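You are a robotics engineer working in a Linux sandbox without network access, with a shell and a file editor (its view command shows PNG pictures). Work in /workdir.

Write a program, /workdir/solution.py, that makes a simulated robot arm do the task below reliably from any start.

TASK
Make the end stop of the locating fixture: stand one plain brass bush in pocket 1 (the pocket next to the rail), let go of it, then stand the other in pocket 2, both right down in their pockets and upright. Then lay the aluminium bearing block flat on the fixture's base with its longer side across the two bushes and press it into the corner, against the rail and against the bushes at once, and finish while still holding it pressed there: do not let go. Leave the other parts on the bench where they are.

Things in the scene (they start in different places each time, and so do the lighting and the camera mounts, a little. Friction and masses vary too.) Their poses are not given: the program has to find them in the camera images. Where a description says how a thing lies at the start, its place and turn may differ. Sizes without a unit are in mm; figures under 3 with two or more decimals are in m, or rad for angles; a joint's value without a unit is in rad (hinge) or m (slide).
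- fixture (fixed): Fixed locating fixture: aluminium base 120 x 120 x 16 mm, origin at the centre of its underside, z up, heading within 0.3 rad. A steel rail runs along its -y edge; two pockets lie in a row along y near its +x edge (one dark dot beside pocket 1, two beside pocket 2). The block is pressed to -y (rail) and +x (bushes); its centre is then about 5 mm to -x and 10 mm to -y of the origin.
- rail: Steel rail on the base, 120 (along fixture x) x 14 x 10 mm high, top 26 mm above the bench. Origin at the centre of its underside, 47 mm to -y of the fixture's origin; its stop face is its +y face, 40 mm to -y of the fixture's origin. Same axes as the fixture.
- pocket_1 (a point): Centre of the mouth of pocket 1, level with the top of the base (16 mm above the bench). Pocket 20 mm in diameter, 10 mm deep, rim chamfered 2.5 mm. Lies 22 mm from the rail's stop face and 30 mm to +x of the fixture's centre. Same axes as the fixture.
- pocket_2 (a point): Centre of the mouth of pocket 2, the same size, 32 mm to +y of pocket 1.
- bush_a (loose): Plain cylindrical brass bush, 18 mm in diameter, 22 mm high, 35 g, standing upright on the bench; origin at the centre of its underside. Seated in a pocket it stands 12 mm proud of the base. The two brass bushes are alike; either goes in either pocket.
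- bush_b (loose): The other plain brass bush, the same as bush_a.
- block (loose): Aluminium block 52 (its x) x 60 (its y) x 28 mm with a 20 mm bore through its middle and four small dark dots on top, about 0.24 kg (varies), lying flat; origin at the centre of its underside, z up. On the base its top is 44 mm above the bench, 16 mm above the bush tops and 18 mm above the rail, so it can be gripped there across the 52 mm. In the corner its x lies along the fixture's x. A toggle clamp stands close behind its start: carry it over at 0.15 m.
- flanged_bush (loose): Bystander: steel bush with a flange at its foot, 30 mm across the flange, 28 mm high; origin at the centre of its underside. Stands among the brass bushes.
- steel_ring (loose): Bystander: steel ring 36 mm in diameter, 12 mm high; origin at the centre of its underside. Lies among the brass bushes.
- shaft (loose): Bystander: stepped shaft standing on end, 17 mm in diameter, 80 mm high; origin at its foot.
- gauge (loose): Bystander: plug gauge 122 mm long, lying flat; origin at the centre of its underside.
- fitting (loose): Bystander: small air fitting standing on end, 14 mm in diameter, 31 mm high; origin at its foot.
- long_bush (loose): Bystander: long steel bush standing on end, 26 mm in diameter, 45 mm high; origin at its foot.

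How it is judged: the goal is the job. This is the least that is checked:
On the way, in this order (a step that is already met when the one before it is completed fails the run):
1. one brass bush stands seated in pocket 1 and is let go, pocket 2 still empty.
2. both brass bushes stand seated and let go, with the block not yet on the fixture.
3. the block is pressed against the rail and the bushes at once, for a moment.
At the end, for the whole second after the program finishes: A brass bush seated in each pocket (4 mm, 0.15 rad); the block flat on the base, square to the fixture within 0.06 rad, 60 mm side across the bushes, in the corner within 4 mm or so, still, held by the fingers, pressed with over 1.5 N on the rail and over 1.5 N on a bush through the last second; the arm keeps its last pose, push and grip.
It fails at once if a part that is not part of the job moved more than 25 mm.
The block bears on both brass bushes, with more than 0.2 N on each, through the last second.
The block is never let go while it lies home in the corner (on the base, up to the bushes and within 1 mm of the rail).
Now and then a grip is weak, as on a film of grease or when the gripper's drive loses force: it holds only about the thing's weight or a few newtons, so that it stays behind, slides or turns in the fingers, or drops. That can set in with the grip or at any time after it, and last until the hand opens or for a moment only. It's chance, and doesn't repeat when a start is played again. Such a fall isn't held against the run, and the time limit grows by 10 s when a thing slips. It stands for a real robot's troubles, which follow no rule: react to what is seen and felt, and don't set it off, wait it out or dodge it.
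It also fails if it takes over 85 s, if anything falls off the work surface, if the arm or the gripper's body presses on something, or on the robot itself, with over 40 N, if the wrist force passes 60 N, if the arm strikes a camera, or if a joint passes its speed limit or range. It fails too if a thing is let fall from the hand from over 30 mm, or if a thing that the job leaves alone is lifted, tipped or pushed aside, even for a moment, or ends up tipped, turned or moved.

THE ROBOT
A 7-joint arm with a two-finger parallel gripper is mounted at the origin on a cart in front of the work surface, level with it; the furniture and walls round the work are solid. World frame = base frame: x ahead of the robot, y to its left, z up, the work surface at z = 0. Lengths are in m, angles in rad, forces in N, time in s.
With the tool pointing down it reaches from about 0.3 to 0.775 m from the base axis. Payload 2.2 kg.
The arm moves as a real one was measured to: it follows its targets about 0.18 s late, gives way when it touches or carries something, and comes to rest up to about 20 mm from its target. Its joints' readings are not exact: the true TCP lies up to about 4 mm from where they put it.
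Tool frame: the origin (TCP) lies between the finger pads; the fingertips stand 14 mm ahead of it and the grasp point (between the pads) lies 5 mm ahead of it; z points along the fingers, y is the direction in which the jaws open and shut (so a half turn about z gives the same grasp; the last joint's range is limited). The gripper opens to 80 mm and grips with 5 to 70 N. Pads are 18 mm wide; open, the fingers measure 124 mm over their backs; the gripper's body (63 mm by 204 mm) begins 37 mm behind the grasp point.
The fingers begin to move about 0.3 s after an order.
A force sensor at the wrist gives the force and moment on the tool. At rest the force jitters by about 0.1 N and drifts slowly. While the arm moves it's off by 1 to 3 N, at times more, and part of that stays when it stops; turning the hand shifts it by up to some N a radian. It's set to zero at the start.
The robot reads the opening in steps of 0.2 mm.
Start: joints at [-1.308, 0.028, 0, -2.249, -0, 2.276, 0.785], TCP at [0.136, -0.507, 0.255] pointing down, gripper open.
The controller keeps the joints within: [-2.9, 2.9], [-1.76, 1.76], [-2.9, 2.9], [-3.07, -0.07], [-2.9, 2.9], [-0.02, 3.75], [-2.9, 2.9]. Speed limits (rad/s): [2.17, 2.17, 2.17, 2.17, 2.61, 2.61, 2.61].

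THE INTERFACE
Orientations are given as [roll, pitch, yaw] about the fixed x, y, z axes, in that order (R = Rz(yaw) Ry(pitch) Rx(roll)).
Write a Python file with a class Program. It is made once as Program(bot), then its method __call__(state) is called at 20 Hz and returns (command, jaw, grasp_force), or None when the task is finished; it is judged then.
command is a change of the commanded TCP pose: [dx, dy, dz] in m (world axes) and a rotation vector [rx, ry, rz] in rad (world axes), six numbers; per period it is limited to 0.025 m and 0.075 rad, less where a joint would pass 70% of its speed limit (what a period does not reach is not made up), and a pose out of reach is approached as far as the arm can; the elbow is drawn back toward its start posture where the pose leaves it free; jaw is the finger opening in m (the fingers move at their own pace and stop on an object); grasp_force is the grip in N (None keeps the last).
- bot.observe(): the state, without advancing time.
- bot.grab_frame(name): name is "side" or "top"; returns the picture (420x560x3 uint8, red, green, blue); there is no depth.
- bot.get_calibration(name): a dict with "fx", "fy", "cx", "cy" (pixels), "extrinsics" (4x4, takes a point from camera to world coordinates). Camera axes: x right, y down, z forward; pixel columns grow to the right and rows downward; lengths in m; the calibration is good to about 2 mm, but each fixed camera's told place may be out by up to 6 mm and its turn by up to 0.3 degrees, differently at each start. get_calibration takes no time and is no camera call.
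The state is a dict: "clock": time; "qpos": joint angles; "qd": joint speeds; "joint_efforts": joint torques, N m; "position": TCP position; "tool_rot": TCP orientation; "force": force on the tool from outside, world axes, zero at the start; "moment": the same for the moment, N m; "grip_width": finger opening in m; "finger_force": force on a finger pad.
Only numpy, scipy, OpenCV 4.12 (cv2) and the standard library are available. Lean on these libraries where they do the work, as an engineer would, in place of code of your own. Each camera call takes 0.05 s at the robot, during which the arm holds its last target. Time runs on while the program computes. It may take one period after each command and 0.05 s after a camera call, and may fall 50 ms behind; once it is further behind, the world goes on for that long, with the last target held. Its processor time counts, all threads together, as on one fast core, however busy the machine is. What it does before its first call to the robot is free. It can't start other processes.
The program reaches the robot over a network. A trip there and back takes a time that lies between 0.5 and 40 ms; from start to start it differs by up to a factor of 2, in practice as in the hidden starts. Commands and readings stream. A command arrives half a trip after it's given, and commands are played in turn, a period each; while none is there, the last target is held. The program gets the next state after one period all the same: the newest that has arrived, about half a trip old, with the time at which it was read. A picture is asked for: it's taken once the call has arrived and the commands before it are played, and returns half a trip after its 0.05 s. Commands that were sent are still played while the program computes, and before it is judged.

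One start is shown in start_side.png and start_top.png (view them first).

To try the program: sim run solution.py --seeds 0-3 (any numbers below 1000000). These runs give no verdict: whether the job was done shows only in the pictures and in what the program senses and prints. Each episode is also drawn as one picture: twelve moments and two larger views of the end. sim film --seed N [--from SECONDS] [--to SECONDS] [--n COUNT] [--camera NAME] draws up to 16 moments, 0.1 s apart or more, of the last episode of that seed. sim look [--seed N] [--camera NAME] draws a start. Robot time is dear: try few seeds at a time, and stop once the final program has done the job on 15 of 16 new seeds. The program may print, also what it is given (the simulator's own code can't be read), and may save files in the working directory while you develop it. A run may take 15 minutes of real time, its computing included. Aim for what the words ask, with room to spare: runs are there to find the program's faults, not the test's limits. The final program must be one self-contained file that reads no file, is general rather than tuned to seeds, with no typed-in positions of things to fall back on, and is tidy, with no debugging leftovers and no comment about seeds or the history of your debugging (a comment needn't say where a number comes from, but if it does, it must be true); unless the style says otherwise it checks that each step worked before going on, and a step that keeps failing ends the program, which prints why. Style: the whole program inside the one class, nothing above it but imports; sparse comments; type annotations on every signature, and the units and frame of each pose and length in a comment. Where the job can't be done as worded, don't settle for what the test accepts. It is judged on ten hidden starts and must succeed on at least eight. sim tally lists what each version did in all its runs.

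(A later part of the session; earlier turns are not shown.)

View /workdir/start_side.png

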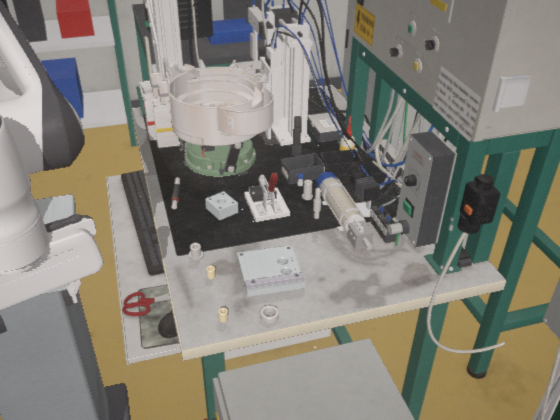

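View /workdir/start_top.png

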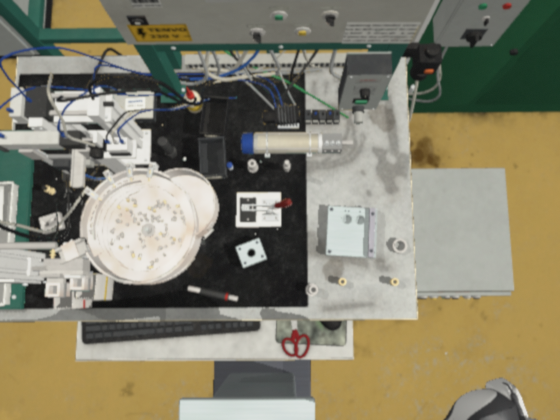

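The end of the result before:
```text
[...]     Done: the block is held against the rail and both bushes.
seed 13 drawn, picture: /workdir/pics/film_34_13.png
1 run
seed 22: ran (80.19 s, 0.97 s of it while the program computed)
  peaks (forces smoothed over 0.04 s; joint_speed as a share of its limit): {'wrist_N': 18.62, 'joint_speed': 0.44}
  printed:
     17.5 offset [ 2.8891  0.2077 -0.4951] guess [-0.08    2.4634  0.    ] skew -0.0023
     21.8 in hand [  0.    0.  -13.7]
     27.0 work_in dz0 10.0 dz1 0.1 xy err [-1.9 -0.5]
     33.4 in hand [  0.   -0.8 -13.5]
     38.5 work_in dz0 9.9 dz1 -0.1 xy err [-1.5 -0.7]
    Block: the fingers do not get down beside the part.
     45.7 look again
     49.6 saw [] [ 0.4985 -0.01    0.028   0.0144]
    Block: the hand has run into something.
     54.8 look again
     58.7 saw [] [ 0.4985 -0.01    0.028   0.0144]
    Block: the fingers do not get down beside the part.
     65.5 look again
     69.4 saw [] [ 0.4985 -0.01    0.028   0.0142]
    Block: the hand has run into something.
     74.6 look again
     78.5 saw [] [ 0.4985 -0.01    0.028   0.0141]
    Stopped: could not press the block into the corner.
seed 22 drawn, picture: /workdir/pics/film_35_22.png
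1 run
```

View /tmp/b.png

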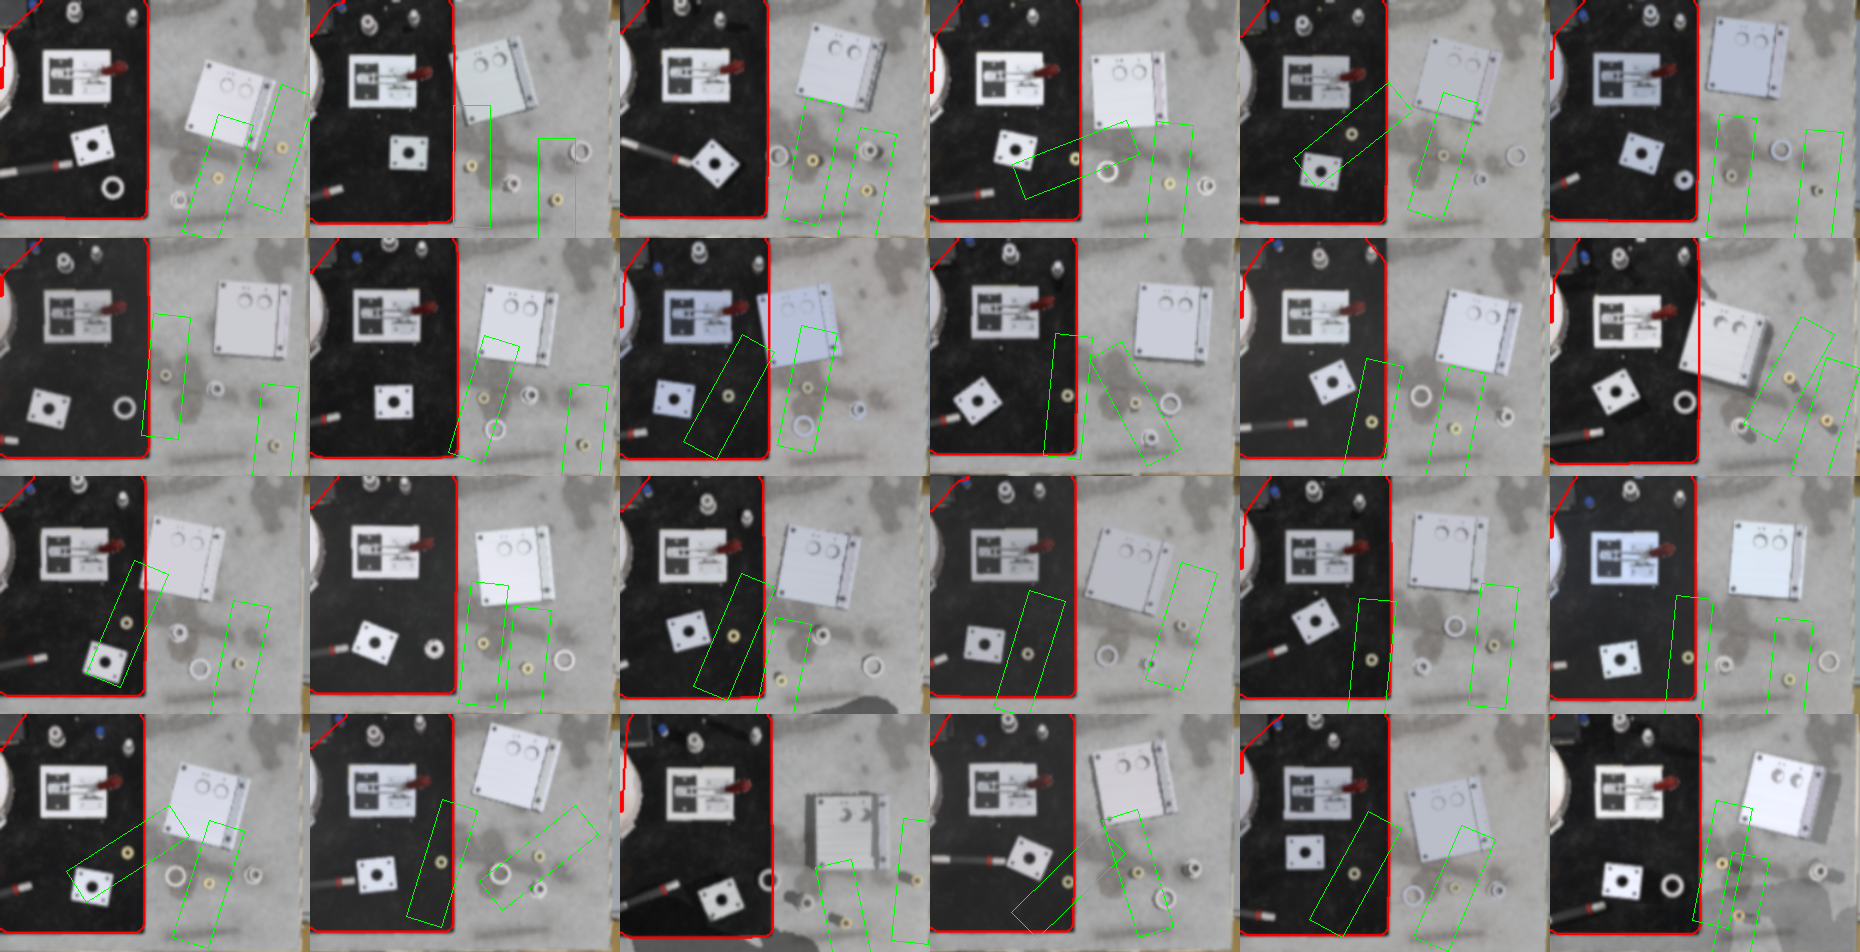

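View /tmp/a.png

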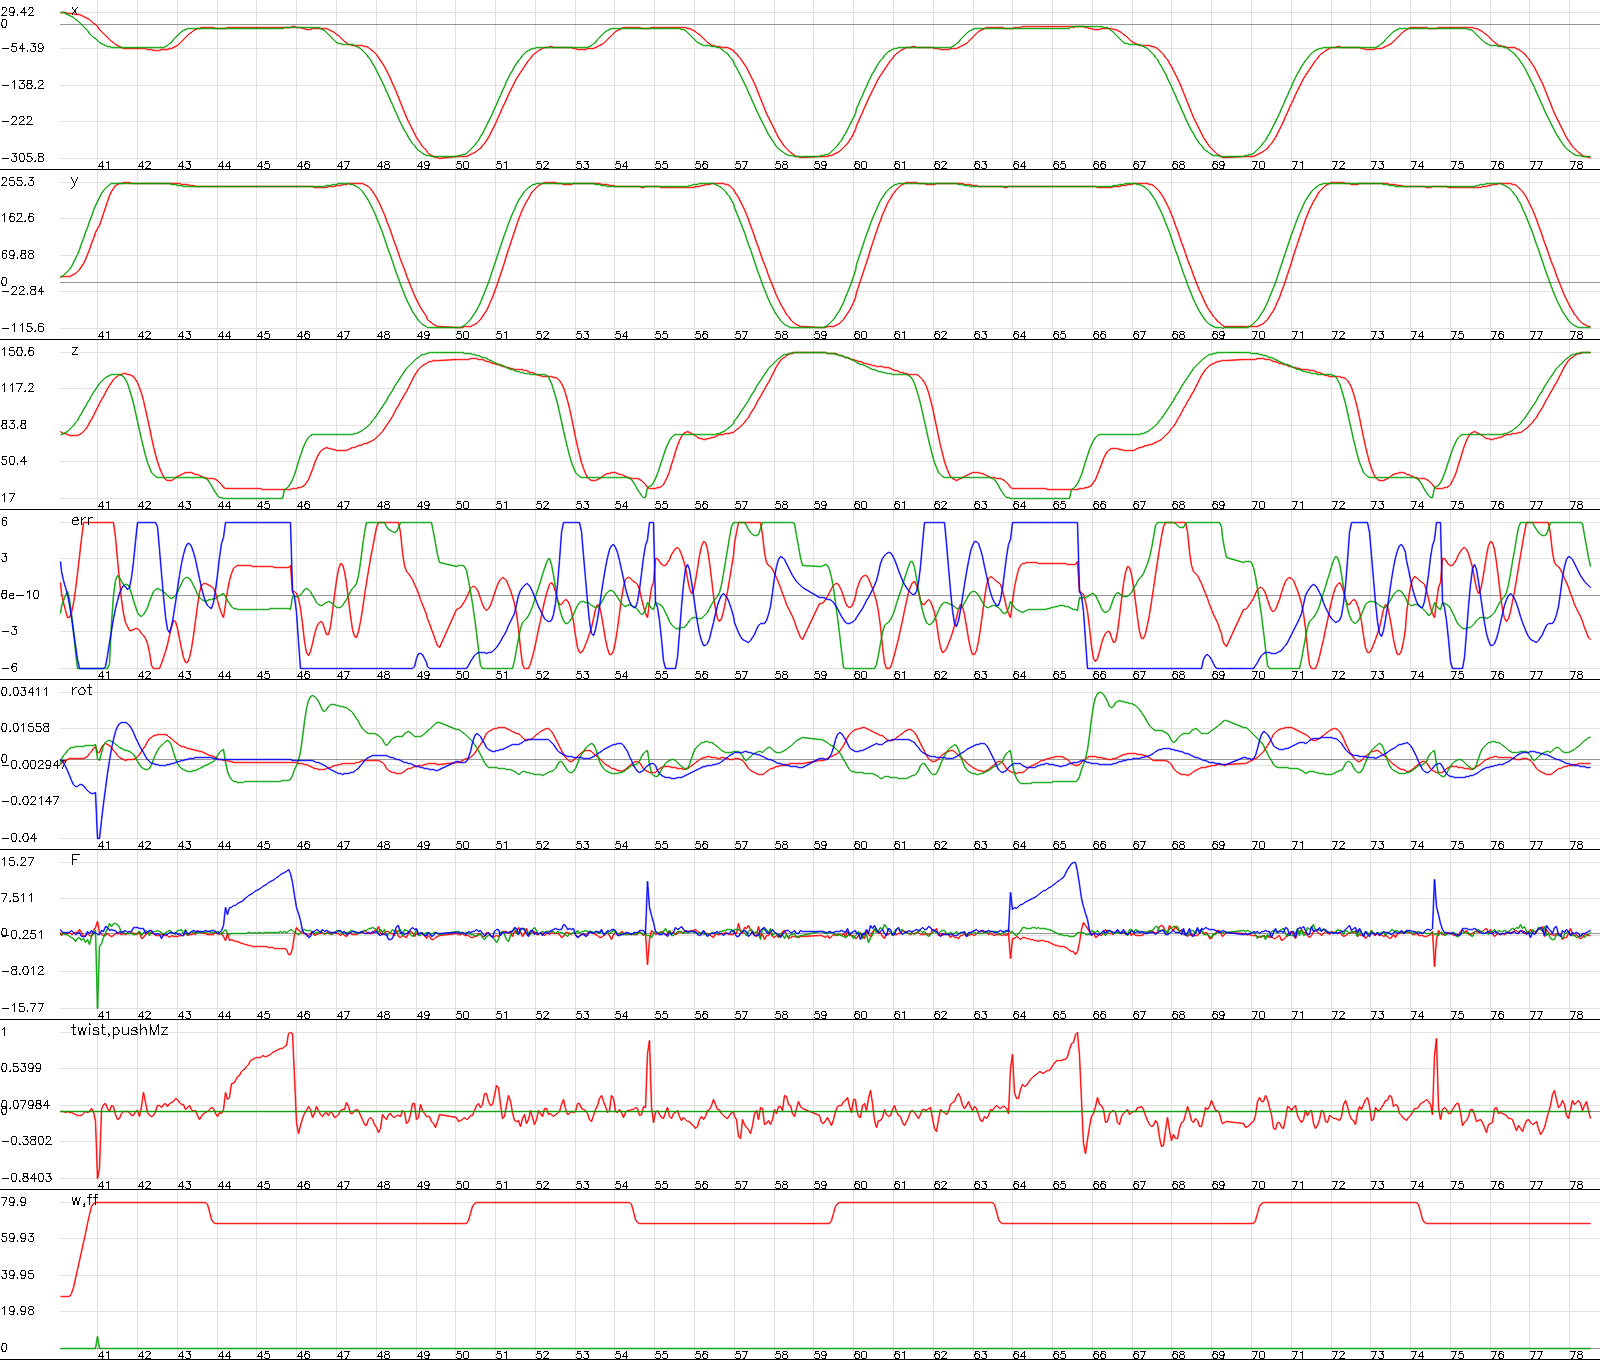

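```bash
cd /workdir; cat > tab.py <<'E'
import pickle,numpy as np,sys
np.set_printoptions(precision=2,suppress=True,linewidth=200)
d=pickle.load(open(f'data/log{sys.argv[1]}.pkl','rb'));h=d['fixture'][2];R=np.array([[np.cos(h),np.sin(h),0],[-np.sin(h),np.cos(h),0],[0,0,1]])
a=list(map(float,sys.argv[2:]))
for l in d['log'][::2]:
  if any(x<l['clock']<y for x,y in zip(a[::2],a[1::2])):print('%.1f'%l['clock'],R@(l['tip']-np.r_[d['fixture'][:2],0])*1e3,R@(l['force']-l['tare'][:3]),R@(l['moment']-l['tare'][3:]),(R@l['rot']*1e3).round(),round(l['grip_width']*1e3,1),round(l['finger_force'],1),'tw %.2f %.2f'%(l['tw'],l['push'][5]),l['stack'][-2])
E
python3 tab.py 13 23.5 27.7 57.3 59.4 84.8 93; python3 tab.py 22 24.2 27.1
```

```text
23.6 [ 28.9  -16.13  47.61] [-0.44 -0.57 -0.09] [-0.03 -0.01 -0.  ] [ 5.  1. -1.] 16.8 40.0 tw -0.02 0.00 _move
23.7 [ 28.18 -16.38  44.02] [-0.31 -0.81 -0.62] [-0.01 -0.01 -0.  ] [ 6.  4. -1.] 16.8 40.0 tw -0.03 0.00 _move
23.8 [ 27.86 -16.78  40.  ] [-0.54 -0.69 -0.9 ] [-0.02 -0.   -0.  ] [ 7.  6. -2.] 16.8 40.0 tw -0.03 0.00 _settle
23.9 [ 27.94 -17.16  37.06] [-0.76 -0.83 -0.5 ] [-0.03  0.    0.  ] [ 7.  6. -3.] 16.8 40.0 tw -0.04 0.00 _settle
24.0 [ 28.44 -17.49  35.94] [-0.46 -0.63 -0.85] [-0.01 -0.   -0.02] [ 7.  5. -3.] 16.8 40.0 tw -0.05 0.00 _settle
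24.1 [ 29.1  -17.84  36.21] [-0.46 -0.58 -0.78] [ 0.    0.01 -0.01] [ 6.  4. -3.] 16.8 40.0 tw -0.03 0.00 _settle
24.2 [ 29.85 -18.24  36.86] [-0.65 -0.53 -0.78] [-0.   -0.01 -0.01] [ 5.  2. -3.] 16.8 40.0 tw -0.04 0.00 _settle
24.3 [ 30.39 -18.53  37.23] [-0.49 -0.17 -0.74] [ 0.01 -0.   -0.01] [ 4.  0. -3.] 16.8 40.0 tw -0.03 0.00 _settle
24.4 [ 30.73 -18.78  37.4 ] [-0.35 -0.51 -0.7 ] [ 0.   -0.   -0.01] [ 2. -1. -2.] 16.8 40.0 tw -0.03 0.00 _settle
24.5 [ 31.05 -19.05  37.56] [-0.55 -0.85 -0.49] [-0.    0.   -0.01] [ 1. -2. -1.] 16.8 40.0 tw -0.05 0.00 _settle
24.6 [ 31.34 -19.29  37.71] [-0.37 -0.65 -0.78] [-0.    0.01 -0.01] [-1. -4.  0.] 16.8 40.0 tw -0.04 0.00 _settle
24.7 [ 31.49 -19.44  37.79] [-0.16 -0.71 -0.76] [-0.   -0.   -0.01] [-1. -4.  1.] 16.8 40.0 tw -0.03 0.00 _settle
24.8 [ 31.49 -19.46  37.81] [-0.35 -0.49 -0.72] [ 0.01  0.01 -0.  ] [-2. -4.  1.] 16.8 40.0 tw -0.03 0.00 _settle
24.9 [ 31.5  -19.48  37.85] [-0.4  -0.55 -0.68] [ 0.01 -0.   -0.01] [-2. -4.  1.] 16.8 40.0 tw -0.04 0.00 _settle
25.0 [ 31.5  -19.52  37.91] [-0.44 -0.38 -0.69] [0.01 0.   0.  ] [-2. -4.  1.] 16.8 40.0 tw -0.02 0.00 _settle
25.1 [ 31.5  -19.57  37.95] [-0.38 -0.48 -0.72] [ 0.   -0.   -0.01] [-2. -4.  1.] 16.8 40.0 tw -0.03 0.00 _settle
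25.2 [ 31.48 -19.63  37.97] [-0.29 -0.61 -0.65] [ 0.01  0.01 -0.  ] [-2. -4.  1.] 16.8 40.0 tw -0.03 0.00 _settle
25.3 [ 31.44 -19.68  37.97] [-0.18 -0.58 -0.49] [ 0.01  0.01 -0.  ] [-2. -4.  1.] 16.8 40.0 tw -0.02 0.00 _settle
25.4 [ 31.32 -19.69  37.89] [-0.35 -0.58 -0.77] [ 0. -0. -0.] [-2. -4.  1.] 16.8 40.0 tw -0.03 0.00 _settle
25.5 [ 31.1  -19.63  37.77] [ 0.04 -0.    0.11] [-0.  0.  0.] [-2. -4.  0.] 16.8 40.0 tw -0.00 0.00 _feel
25.6 [ 30.85 -19.51  37.63] [ 0.06 -0.09  0.19] [-0. -0.  0.] [-2. -3. -0.] 16.8 40.0 tw -0.00 0.00 _feel
25.7 [ 30.5  -19.34  37.27] [0.15 0.03 0.15] [0.01 0.01 0.01] [-1. -2. -1.] 16.8 40.0 tw 0.01 0.00 _feel
25.8 [ 30.07 -19.13  36.23] [0.24 0.02 0.63] [-0.01 -0.01  0.  ] [-1. -1. -1.] 16.8 40.0 tw 0.00 0.00 _feel
25.9 [ 29.28 -18.72  34.25] [0.13 0.16 0.54] [-0.01 -0.    0.01] [ 1.  2. -1.] 16.8 40.0 tw 0.01 0.00 _feel
26.0 [ 28.28 -18.2   31.77] [0.28 0.47 0.28] [-0.01 -0.01  0.  ] [ 3.  5. -1.] 16.8 40.0 tw 0.02 0.00 _feel
26.1 [ 27.62 -17.99  29.87] [-0.06  0.27  3.38] [0.08 0.01 0.01] [ 3.  7. -1.] 16.8 40.0 tw 0.01 0.00 _feel
26.2 [ 27.71 -18.1   29.92] [-0.36  0.31  2.88] [0.06 0.12 0.  ] [ 3.  7. -1.] 16.8 40.0 tw 0.01 0.00 _feel
26.3 [ 27.85 -18.18  29.84] [-0.54  0.32  4.1 ] [0.09 0.16 0.  ] [ 3.  6. -1.] 16.8 40.0 tw 0.01 0.00 _feel
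26.4 [ 28.16 -18.35  29.74] [-0.93  0.54  5.51] [0.14 0.21 0.  ] [ 2.  4. -1.] 16.8 40.0 tw 0.00 0.00 _work_in
26.5 [ 28.44 -18.5   29.78] [-0.27  0.9   4.25] [0.18 0.12 0.01] [ 1.  3. -1.] 16.8 40.0 tw 0.02 0.00 _work_in
26.6 [ 28.48 -18.53  29.78] [-0.18  0.72  4.05] [0.16 0.08 0.  ] [ 1.  3. -1.] 16.8 40.0 tw 0.02 0.00 _work_in
26.7 [ 28.43 -18.61  29.5 ] [-1.14  0.41  8.01] [0.14 0.29 0.02] [ 0.  1. -1.] 16.8 40.0 tw 0.01 0.00 _work_in
26.8 [ 28.35 -18.81  29.26] [-1.56  0.57 10.7 ] [0.22 0.34 0.01] [-1. -0. -1.] 16.8 40.0 tw 0.00 0.00 _work_in
26.9 [ 28.46 -18.94  29.14] [-0.86  0.48 10.85] [0.16 0.18 0.01] [-2. -2. -1.] 16.8 40.0 tw 0.01 0.00 _work_in
27.0 [ 28.44 -19.09  29.01] [-0.74  0.71 11.61] [0.24 0.16 0.02] [-2. -3. -1.] 16.8 40.0 tw 0.03 0.00 _work_in
27.1 [ 28.41 -19.13  28.96] [-0.65  0.78 12.01] [0.24 0.15 0.  ] [-2. -3. -1.] 16.8 40.0 tw 0.02 0.00 _work_in
27.2 [ 28.41 -19.12  28.95] [-0.63  0.85 12.06] [0.25 0.12 0.01] [-2. -3. -1.] 16.8 40.0 tw 0.03 0.00 _work_in
27.3 [ 28.41 -19.12  28.95] [-0.62  0.8  11.98] [0.24 0.13 0.01] [-2. -3. -1.] 16.8 40.0 tw 0.03 0.00 _work_in
27.4 [ 28.4  -19.12  28.97] [-0.37  0.72 11.75] [0.25 0.07 0.  ] [-2. -3. -1.] 16.8 40.0 tw 0.02 0.00 _work_in
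27.5 [ 28.36 -19.1   29.01] [ 0.3   0.82 11.08] [ 0.23 -0.07 -0.01] [-2. -3. -1.] 16.8 40.0 tw 0.02 0.00 _work_in
27.6 [ 28.36 -19.08  29.02] [ 0.25  0.81 11.08] [ 0.23 -0.08 -0.  ] [-2. -3. -1.] 16.8 40.0 tw 0.03 0.00 _move
27.7 [ 28.43 -19.1   29.18] [0.64 0.88 8.99] [ 0.26 -0.17  0.  ] [-2. -3. -1.] 16.8 40.0 tw 0.04 0.00 _move
57.3 [ 31.75 -19.49  38.01] [-0.52 -0.36  0.48] [-0.01  0.   -0.01] [-4. -4.  1.] 17.7 5.5 tw -0.03 0.00 _settle
57.4 [ 31.77 -19.51  38.07] [-0.65 -0.37  0.41] [-0.01  0.02 -0.03] [-4. -4.  1.] 17.7 5.5 tw -0.04 0.00 _settle
57.5 [ 31.77 -19.51  38.07] [-0.64 -0.19  0.35] [-0.01  0.01 -0.02] [-4. -4.  1.] 17.7 5.5 tw -0.03 0.00 _settle
57.6 [ 31.7  -19.47  38.01] [-0.63 -0.18  0.28] [-0.01  0.01 -0.02] [-3. -4.  1.] 17.7 5.5 tw -0.03 0.00 _settle
57.7 [ 31.5  -19.36  37.82] [-0.58 -0.35  0.28] [ 0.   -0.01 -0.02] [-3. -4.  1.] 17.7 5.5 tw -0.04 0.00 _settle
57.8 [ 31.22 -19.21  37.58] [-0.53 -0.15  0.46] [ 0.    0.02 -0.  ] [-3. -3.  1.] 17.7 5.5 tw -0.02 0.00 _settle
57.9 [ 30.93 -19.07  37.4 ] [-0.7  -0.36  0.23] [-0.01  0.02 -0.01] [-3. -3.  1.] 17.7 5.5 tw -0.03 0.00 _settle
58.0 [ 30.67 -18.96  37.3 ] [-0.14  0.03 -0.18] [ 0.    0.   -0.01] [-2. -2.  1.] 17.7 5.5 tw -0.01 0.00 _feel
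58.1 [ 30.45 -18.92  37.18] [-0.02  0.06  0.04] [-0. -0. -0.] [-2. -2.  1.] 17.7 5.5 tw 0.00 0.00 _feel
58.2 [ 30.18 -18.86  36.64] [0.06 0.21 0.22] [-0.01  0.01  0.  ] [-2. -1.  1.] 17.7 5.5 tw 0.01 0.00 _feel
58.3 [ 29.51 -18.58  35.05] [-0.01 -0.32 -0.03] [-0.   -0.02 -0.01] [-1.  1.  1.] 17.7 5.5 tw -0.00 0.00 _feel
58.4 [ 28.56 -18.09  32.69] [-0.24  0.11  0.02] [-0.01 -0.02 -0.  ] [1. 4. 1.] 17.7 5.5 tw -0.00 0.00 _feel
58.5 [ 27.55 -17.54  30.18] [-0.07  0.48 -0.03] [-0.   -0.02 -0.02] [3. 7. 1.] 17.7 5.5 tw 0.00 0.00 _feel
58.6 [ 26.95 -17.22  28.24] [ 0.07 -0.15  0.71] [-0.01 -0.04 -0.  ] [3. 9. 1.] 17.7 5.5 tw -0.01 0.00 _feel
58.7 [ 26.92 -17.19  26.99] [-0.39  0.05  0.85] [-0.01 -0.01 -0.01] [3. 9. 1.] 17.7 5.5 tw -0.01 0.00 _feel
58.8 [ 26.94 -17.19  25.53] [-0.92  0.21  0.97] [-0.    0.03 -0.01] [3. 8. 1.] 17.7 5.5 tw -0.01 0.00 _feel
58.9 [ 27.5  -17.52  25.21] [-0.65  0.64  3.52] [0.09 0.14 0.  ] [2. 6. 1.] 17.0 40.0 tw 0.01 0.00 _feel
59.0 [ 28.07 -17.82  25.04] [-0.54  0.52  3.91] [0.11 0.16 0.  ] [1. 5. 1.] 17.0 40.0 tw 0.01 0.00 _work_in
59.1 [ 28.45 -18.06  24.26] [ 0.71 -0.28 -0.24] [-0.09 -0.16 -0.01] [0. 3. 1.] 17.0 40.0 tw -0.01 0.00 _work_in
59.2 [ 28.38 -18.03  22.82] [ 1.3  -0.84  0.44] [-0.18 -0.32 -0.01] [-0.  2.  1.] 17.0 40.0 tw -0.02 0.00 _work_in
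59.3 [ 28.28 -17.96  20.08] [ 2.73 -1.28  0.58] [-0.36 -0.64 -0.02] [-1.  1.  1.] 17.0 40.0 tw -0.02 0.00 _release
84.9 [-14.62  -0.25  32.72] [-0.31  0.79  5.12] [-0.03  0.31 -0.01] [3. 0. 0.] 51.5 70.0 tw -0.00 0.00 _feel
85.0 [-13.89  -0.92  32.81] [-0.37  0.86  4.5 ] [ 0.02  0.21 -0.01] [ 2. -2. -0.] 51.5 70.0 tw -0.01 0.00 _feel
85.1 [-13.3   -1.33  32.76] [-0.56  0.85  4.88] [-0.01  0.24 -0.01] [ 1. -3.  1.] 51.5 70.0 tw -0.02 0.00 _press_home
85.2 [-13.04  -1.61  32.8 ] [0.3  1.27 4.16] [ 0.07  0.08 -0.  ] [ 0. -3.  2.] 51.5 70.0 tw -0.02 0.00 _press_home
85.3 [-13.12  -2.26  32.85] [0.38 1.18 3.36] [0.08 0.03 0.01] [ 0. -3.  2.] 51.5 70.0 tw -0.01 0.00 _press_home
85.4 [-13.22  -3.98  32.83] [0.64 0.81 3.33] [ 0.07  0.04 -0.01] [-1. -4.  0.] 51.5 70.0 tw -0.01 0.00 _press_home
85.5 [-13.37  -6.16  32.8 ] [0.53 0.67 3.68] [0.07 0.05 0.01] [-1. -4. -1.] 51.5 70.0 tw -0.00 0.00 _press_home
85.6 [-13.5   -8.43  32.77] [0.43 0.77 3.69] [ 0.09  0.04 -0.01] [-2. -3. -3.] 51.5 70.0 tw -0.01 0.00 _press_home
85.7 [-13.6  -10.4   32.79] [0.03 2.21 4.19] [ 0.44  0.21 -0.01] [-2. -3. -5.] 51.5 70.0 tw -0.02 0.00 _press_home
85.8 [-13.61 -10.44  32.78] [0.39 2.87 4.53] [ 0.58  0.09 -0.06] [-0. -1. -5.] 51.5 70.0 tw -0.08 0.00 _press_home
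85.9 [-13.6  -10.5   32.79] [0.35 3.7  4.57] [ 0.71  0.1  -0.06] [ 0. -1. -5.] 51.5 70.0 tw -0.09 0.00 _press_home
86.0 [-13.6  -10.55  32.81] [0.26 4.15 4.83] [ 0.83  0.12 -0.08] [ 1. -1. -5.] 51.5 70.0 tw -0.12 0.00 _press_home
86.1 [-13.59 -10.58  32.82] [0.13 4.54 5.16] [ 0.92  0.14 -0.1 ] [ 1. -1. -6.] 51.5 70.0 tw -0.14 0.00 _press_home
86.2 [-13.59 -10.6   32.83] [0.04 5.02 5.58] [ 1.02  0.18 -0.11] [ 2. -1. -6.] 51.5 70.0 tw -0.15 0.00 _press_home
86.3 [-13.59 -10.62  32.83] [-0.13  5.46  5.93] [ 1.1   0.24 -0.12] [ 2. -1. -6.] 51.5 70.0 tw -0.17 -0.02 _press_home
86.4 [-13.58 -10.62  32.83] [-0.47  5.58  6.03] [ 1.12  0.29 -0.13] [ 2. -1. -5.] 51.5 70.0 tw -0.18 -0.05 _press_home
86.5 [-13.53 -10.63  32.88] [-0.65  5.06  4.72] [ 0.98  0.36 -0.13] [ 3.  0. -5.] 51.5 70.0 tw -0.18 -0.09 _press_home
86.6 [-13.47 -10.67  32.87] [-1.56  5.75  4.43] [ 1.09  0.53 -0.17] [ 4.  3. -4.] 51.5 70.0 tw -0.21 -0.13 _press_home
86.7 [-13.07 -10.72  32.89] [-1.82  6.13  4.75] [ 1.2   0.51 -0.18] [ 5.  6. -4.] 51.5 70.0 tw -0.24 -0.18 _press_home
86.8 [-11.8  -10.71  32.9 ] [-2.    6.19  4.87] [ 1.2   0.51 -0.19] [ 6.  6. -3.] 51.5 70.0 tw -0.25 -0.23 _press_home
86.9 [ -9.83 -10.71  32.93] [-1.56  5.65  4.85] [ 1.1   0.49 -0.17] [ 6.  4. -4.] 51.5 70.0 tw -0.22 -0.27 _press_home
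87.0 [ -7.57 -10.69  32.97] [-1.21  5.78  4.65] [ 1.03  0.48 -0.15] [ 5.  2. -5.] 51.5 70.0 tw -0.18 -0.31 _press_home
87.1 [ -5.34 -10.69  33.04] [-1.18  4.77  4.37] [ 0.97  0.45 -0.14] [ 5. -1. -6.] 51.5 70.0 tw -0.16 -0.34 _press_home
87.2 [ -4.13 -10.71  33.02] [-4.92  5.55  6.5 ] [ 1.14  1.29 -0.16] [ 5. -3. -8.] 51.5 70.0 tw -0.18 -0.38 _press_home
87.3 [ -4.06 -10.76  33.09] [-5.14  5.46  5.68] [ 1.16  1.32 -0.13] [  4.  -2. -10.] 51.5 70.0 tw -0.16 -0.41 _press_home
87.4 [ -3.96 -10.79  33.14] [-6.21  5.41  5.03] [ 1.14  1.55 -0.11] [  3.  -2. -10.] 51.5 70.0 tw -0.15 -0.44 _press_home
87.5 [ -3.85 -10.8   33.14] [-7.55  5.4   5.25] [ 1.15  1.86 -0.12] [  2.  -2. -11.] 51.5 70.0 tw -0.17 -0.47 _press_home
87.6 [ -3.75 -10.81  33.15] [-8.79  5.49  5.42] [ 1.15  2.13 -0.11] [  1.  -1. -12.] 51.5 70.0 tw -0.17 -0.50 _press_home
87.7 [ -3.65 -10.82  33.17] [-10.03   5.53   5.33] [ 1.18  2.4  -0.1 ] [  1.  -1. -13.] 51.5 70.0 tw -0.16 -0.54 _press_home
87.8 [ -3.54 -10.83  33.18] [-11.57   5.68   5.97] [ 1.19  2.75 -0.08] [  1.  -1. -14.] 51.5 70.0 tw -0.14 -0.57 _press_home
87.9 [ -3.46 -10.84  33.2 ] [-12.57   5.68   6.15] [ 1.21  3.   -0.05] [  1.  -1. -15.] 51.5 70.0 tw -0.13 -0.59 _press_home
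88.0 [ -3.36 -10.83  33.21] [-14.13   5.63   6.74] [ 1.23  3.35 -0.03] [  0.  -1. -16.] 51.5 70.0 tw -0.12 -0.62 _press_home
88.1 [ -3.27 -10.82  33.19] [-15.72   5.74   7.68] [ 1.23  3.73 -0.04] [ -0.  -1. -16.] 51.5 70.0 tw -0.12 -0.64 _press_home
88.2 [ -3.19 -10.8   33.17] [-16.73   5.8    8.28] [ 1.26  3.98 -0.02] [ -1.  -1. -16.] 51.5 70.0 tw -0.11 -0.66 _press_home
88.3 [ -3.13 -10.78  33.14] [-18.2    6.05   9.28] [ 1.27  4.26 -0.01] [ -1.  -1. -16.] 51.5 70.0 tw -0.11 -0.68 _press_home
88.4 [ -3.09 -10.77  33.12] [-18.55   6.04   9.2 ] [ 1.27  4.4  -0.01] [ -2.  -0. -17.] 51.5 70.0 tw -0.11 -0.71 _press_home
88.5 [ -3.06 -10.75  33.08] [-19.28   6.25  10.22] [1.29 4.58 0.  ] [ -2.  -0. -17.] 51.5 70.0 tw -0.10 -0.73 _press_home
88.6 [ -3.04 -10.73  33.04] [-19.88   6.38  11.05] [1.29 4.71 0.02] [ -2.  -0. -17.] 51.5 70.0 tw -0.08 -0.74 _press_home
88.7 [ -3.01 -10.72  33.03] [-20.42   6.31  11.55] [1.3  4.86 0.04] [ -3.   0. -17.] 51.5 70.0 tw -0.08 -0.76 _press_home
88.8 [ -3.   -10.71  32.99] [-20.78   6.2   11.9 ] [1.28 4.94 0.03] [ -3.   0. -17.] 51.5 70.0 tw -0.08 -0.77 _press_home
88.9 [ -3.   -10.7   32.98] [-21.03   6.32  12.46] [1.29 4.99 0.05] [ -3.   0. -17.] 51.5 70.0 tw -0.07 -0.79 _press_home
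89.0 [ -2.99 -10.68  32.95] [-21.29   6.14  12.85] [1.26 5.04 0.06] [ -3.   0. -18.] 51.5 70.0 tw -0.07 -0.80 _press_home
89.1 [ -2.99 -10.68  32.94] [-21.41   6.02  13.13] [1.26 5.09 0.06] [ -2.   1. -18.] 51.5 70.0 tw -0.05 -0.81 _press_home
89.2 [ -2.98 -10.68  32.92] [-21.5    6.16  13.33] [1.27 5.12 0.06] [ -2.   1. -18.] 51.5 70.0 tw -0.05 -0.83 _press_home
89.3 [ -2.99 -10.68  32.91] [-21.65   6.21  13.66] [1.28 5.13 0.06] [ -2.   1. -18.] 51.5 70.0 tw -0.06 -0.84 _press_home
89.4 [ -2.99 -10.68  32.9 ] [-21.69   6.3   13.91] [1.29 5.14 0.06] [ -2.   1. -18.] 51.5 70.0 tw -0.06 -0.85 _press_home
89.5 [ -2.99 -10.67  32.88] [-21.9    6.25  14.35] [1.27 5.19 0.07] [ -2.   1. -18.] 51.5 70.0 tw -0.05 -0.86 _press_home
89.6 [ -2.99 -10.66  32.88] [-21.82   6.25  14.25] [1.29 5.18 0.06] [ -2.   1. -18.] 51.5 70.0 tw -0.05 -0.87 _press_home
89.7 [ -2.99 -10.66  32.87] [-21.84   6.32  14.46] [1.28 5.17 0.07] [ -2.   1. -18.] 51.5 70.0 tw -0.06 -0.88 _press_home
89.8 [ -2.99 -10.65  32.86] [-21.93   6.24  14.57] [1.26 5.19 0.06] [ -2.   1. -18.] 51.5 70.0 tw -0.06 -0.89 _press_home
89.9 [ -2.99 -10.65  32.86] [-21.88   6.22  14.57] [1.27 5.2  0.05] [ -2.   1. -18.] 51.5 70.0 tw -0.06 -0.91 _press_home
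90.0 [ -2.99 -10.65  32.86] [-22.     6.12  14.76] [1.28 5.21 0.06] [ -2.   1. -18.] 51.5 70.0 tw -0.06 -0.92 _press_home
90.1 [ -2.99 -10.64  32.85] [-22.02   6.13  14.78] [1.26 5.23 0.05] [ -2.   1. -18.] 51.5 70.0 tw -0.06 -0.93 _press_home
90.2 [ -2.99 -10.64  32.85] [-22.15   6.08  14.92] [1.26 5.23 0.06] [ -2.   1. -18.] 51.5 70.0 tw -0.06 -0.94 _press_home
90.3 [ -2.99 -10.64  32.85] [-22.02   6.17  14.92] [1.26 5.23 0.06] [ -2.   1. -18.] 51.5 70.0 tw -0.06 -0.96 _press_home
90.4 [ -2.99 -10.63  32.85] [-22.13   5.98  14.85] [1.24 5.24 0.07] [ -2.   1. -18.] 51.5 70.0 tw -0.06 -0.97 _press_home
90.5 [ -2.99 -10.63  32.85] [-22.1    6.05  14.97] [1.23 5.26 0.05] [ -2.   1. -18.] 51.5 70.0 tw -0.06 -0.98 _press_home
90.6 [ -2.99 -10.63  32.85] [-22.18   5.97  15.06] [1.23 5.27 0.06] [ -2.   1. -18.] 51.5 70.0 tw -0.06 -0.99 _press_home
90.7 [ -2.99 -10.63  32.84] [-22.19   6.11  15.03] [1.23 5.27 0.07] [ -2.   1. -18.] 51.5 70.0 tw -0.05 -1.00 _press_home
90.8 [ -2.99 -10.63  32.84] [-22.28   6.11  15.24] [1.23 5.28 0.08] [ -2.   1. -18.] 51.5 70.0 tw -0.04 -1.01 _press_home
90.9 [ -2.99 -10.63  32.83] [-22.18   6.05  15.48] [1.23 5.3  0.11] [ -1.   1. -18.] 51.5 70.0 tw -0.02 -1.02 _press_home
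91.0 [ -3.   -10.63  32.82] [-22.26   6.19  15.86] [1.26 5.3  0.11] [ -1.   1. -18.] 51.5 70.0 tw -0.02 -1.02 _press_home
91.1 [ -3.   -10.7   32.86] [-22.16   6.97  15.8 ] [1.43 5.3  0.12] [ -0.   0. -19.] 51.5 70.0 tw -0.00 -1.02 _press_home
91.2 [ -3.   -10.77  32.9 ] [-21.76   7.85  15.34] [1.6  5.22 0.12] [  1.   0. -19.] 51.5 70.0 tw 0.00 -1.02 _press_home
91.3 [ -3.   -10.81  32.93] [-21.62   8.3   15.06] [1.71 5.18 0.13] [  1.   0. -19.] 51.5 70.0 tw 0.01 -1.02 _press_home
91.4 [ -3.   -10.84  32.95] [-21.61   8.58  14.98] [1.8  5.17 0.13] [  1.   0. -20.] 51.5 70.0 tw 0.01 -1.02 _press_home
91.5 [ -3.   -10.86  32.96] [-21.55   8.96  14.85] [1.87 5.19 0.12] [  1.   0. -20.] 51.5 70.0 tw -0.00 -1.02 _press_home
91.6 [ -2.99 -10.88  32.97] [-21.62   9.26  14.8 ] [1.93 5.19 0.11] [  1.   0. -20.] 51.5 70.0 tw -0.01 -1.02 _press_home
91.7 [ -2.99 -10.9   32.98] [-21.72   9.49  14.72] [1.97 5.19 0.1 ] [  1.   0. -20.] 51.5 70.0 tw -0.01 -1.02 _press_home
91.8 [ -2.99 -10.91  32.99] [-21.76   9.65  14.7 ] [2.01 5.2  0.1 ] [  1.   0. -20.] 51.5 70.0 tw -0.01 -1.02 _press_home
91.9 [ -2.99 -10.91  32.99] [-21.79   9.72  14.69] [2.03 5.19 0.1 ] [  1.   0. -20.] 51.5 70.0 tw -0.02 -1.02 _press_home
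92.0 [ -2.99 -10.91  32.99] [-21.83   9.69  14.68] [2.03 5.19 0.11] [  1.   0. -20.] 51.5 70.0 tw -0.01 -1.02 _press_home
92.1 [ -2.99 -10.91  32.99] [-21.76   9.73  14.67] [2.03 5.2  0.11] [  1.   0. -20.] 51.5 70.0 tw -0.01 -1.02 _press_home
92.2 [ -2.99 -10.91  32.99] [-21.72   9.67  14.74] [2.03 5.19 0.1 ] [  1.   0. -20.] 51.5 70.0 tw -0.01 -1.02 _press_home
24.2 [ 30.   -18.88  37.16] [-0.29 -0.51 -0.4 ] [-0.02 -0.01 -0.  ] [ 1.  0. -2.] 16.8 40.0 tw -0.02 0.00 _settle
24.3 [ 30.47 -18.94  37.32] [ 0.26 -0.2  -0.51] [-0.02 -0.02 -0.  ] [-0. -1. -1.] 16.8 40.0 tw -0.00 0.00 _settle
24.4 [ 30.93 -18.98  37.47] [-0.1  -0.27 -0.38] [-0.01 -0.    0.01] [-2. -2. -0.] 16.8 40.0 tw -0.00 0.00 _settle
24.5 [ 31.28 -19.02  37.59] [ 0.15  0.01 -0.41] [ 0.   -0.01  0.01] [-3. -3.  0.] 16.8 40.0 tw -0.00 0.00 _settle
24.6 [ 31.39 -19.    37.67] [-0.08 -0.2  -0.57] [-0. -0.  0.] [-4. -3.  1.] 16.8 40.0 tw -0.00 0.00 _settle
24.7 [ 31.39 -19.1   37.8 ] [ 0.08  0.   -0.34] [-0.   -0.01 -0.01] [-4. -3.  1.] 16.8 40.0 tw -0.01 0.00 _settle
24.8 [ 31.34 -19.27  37.92] [-0.   -0.12 -0.37] [ 0.   -0.01  0.  ] [-4. -3.  2.] 16.8 40.0 tw -0.00 0.00 _settle
24.9 [ 31.3  -19.39  38.  ] [ 0.07 -0.16 -0.33] [ 0.01 -0.01  0.  ] [-4. -3.  2.] 16.8 40.0 tw -0.00 0.00 _settle
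25.0 [ 31.29 -19.44  38.03] [-0.11 -0.04 -0.29] [ 0.   -0.    0.01] [-5. -3.  2.] 16.8 40.0 tw 0.00 0.00 _settle
25.1 [ 31.27 -19.44  38.02] [-0.12  0.02 -0.4 ] [0.   0.01 0.  ] [-5. -3.  2.] 16.8 40.0 tw 0.00 0.00 _settle
25.2 [ 31.19 -19.38  37.94] [-0.17 -0.15 -0.18] [ 0.01 -0.   -0.  ] [-4. -3.  2.] 16.8 40.0 tw -0.01 0.00 _settle
25.3 [ 31.01 -19.25  37.8 ] [ 0.1  -0.25 -0.24] [-0.   -0.01  0.01] [-4. -2.  2.] 16.8 40.0 tw -0.01 0.00 _settle
25.4 [ 30.77 -19.08  37.65] [-0.03  0.26 -0.21] [ 0. -0. -0.] [-4. -2.  2.] 16.8 40.0 tw 0.01 0.00 _feel
25.5 [ 30.51 -18.91  37.45] [ 0.13  0.25 -0.  ] [-0.    0.    0.01] [-3. -1.  2.] 16.8 40.0 tw 0.01 0.00 _feel
25.6 [ 30.15 -18.74  36.84] [-0.21 -0.03 -0.09] [-0.01  0.   -0.02] [-3. -0.  2.] 16.8 40.0 tw -0.01 0.00 _feel
25.7 [ 29.53 -18.39  35.31] [ 0.37 -0.17 -0.33] [-0.01 -0.01 -0.01] [-2.  2.  2.] 16.8 40.0 tw -0.01 0.00 _feel
25.8 [ 28.62 -17.83  33.01] [ 0.29  0.04 -0.07] [-0.01 -0.02 -0.  ] [0. 4. 2.] 16.8 40.0 tw -0.01 0.00 _feel
25.9 [ 27.64 -17.19  30.52] [ 0.03 -0.63 -0.31] [-0.01 -0.    0.  ] [3. 8. 2.] 16.8 40.0 tw -0.01 0.00 _feel
26.0 [ 27.58 -17.35  29.84] [ 0.02 -0.05  2.31] [0.05 0.04 0.  ] [2. 7. 2.] 16.8 40.0 tw -0.01 0.00 _feel
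26.1 [ 27.64 -17.39  29.78] [-0.29  0.05  3.44] [ 0.07  0.13 -0.01] [2. 7. 2.] 16.8 40.0 tw -0.00 0.00 _feel
26.2 [ 27.89 -17.56  29.68] [-0.41 -0.13  4.41] [0.1  0.13 0.01] [1. 6. 2.] 16.8 40.0 tw -0.00 0.00 _work_in
26.3 [ 28.22 -17.81  29.59] [-0.36  0.38  4.61] [0.16 0.16 0.01] [0. 4. 2.] 16.8 40.0 tw 0.00 0.00 _work_in
26.4 [ 28.25 -17.84  29.6 ] [-0.17  0.    3.95] [0.15 0.11 0.01] [1. 4. 1.] 16.8 40.0 tw 0.01 0.00 _work_in
26.5 [ 28.22 -17.85  29.58] [-0.22  0.2   4.3 ] [ 0.15  0.11 -0.  ] [ 1.  3. -0.] 16.8 40.0 tw -0.00 0.00 _work_in
26.6 [ 28.13 -17.9   29.4 ] [ 0.11 -0.08  6.65] [ 0.11  0.07 -0.  ] [ 2.  3. -1.] 16.8 40.0 tw -0.00 0.00 _work_in
26.7 [ 28.08 -18.02  29.19] [-0.18  0.13  8.82] [0.16 0.14 0.01] [ 1.  3. -2.] 16.8 40.0 tw 0.00 0.00 _work_in
26.8 [ 28.17 -18.15  28.95] [ 0.06 -0.46  9.85] [0.08 0.07 0.01] [ 1.  2. -2.] 16.8 40.0 tw 0.00 0.00 _work_in
26.9 [ 28.06 -18.13  26.85] [ 2.88 -2.71  1.11] [-0.58 -0.69 -0.02] [ 0.  1. -2.] 16.8 40.0 tw -0.05 0.00 _work_in
27.0 [ 28.06 -18.15  19.83] [ 3.31 -3.03  5.4 ] [-0.68 -0.85 -0.01] [-2. -4. -1.] 16.8 40.0 tw -0.06 0.00 _release
Traceback (most recent call last):
  File "/workdir/tab.py", line 6, in <module>
    if any(x<l['clock']<y for x,y in zip(a[::2],a[1::2])):print('%.1f'%l['clock'],R@(l['tip']-np.r_[d['fixture'][:2],0])*1e3,R@(l['force']-l['tare'][:3]),R@(l['moment']-l['tare'][3:]),(R@l['rot']*1e3).round(),round(l['grip_width']*1e3,1),round(l['finger_force'],1),'tw %.2f %.2f'%(l['tw'],l['push'][5]),l['stack'][-2])
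                                                                                                                                                                                                                                                                                                               ~~~~~~~~~~^^^^
IndexError: list index out of range
```

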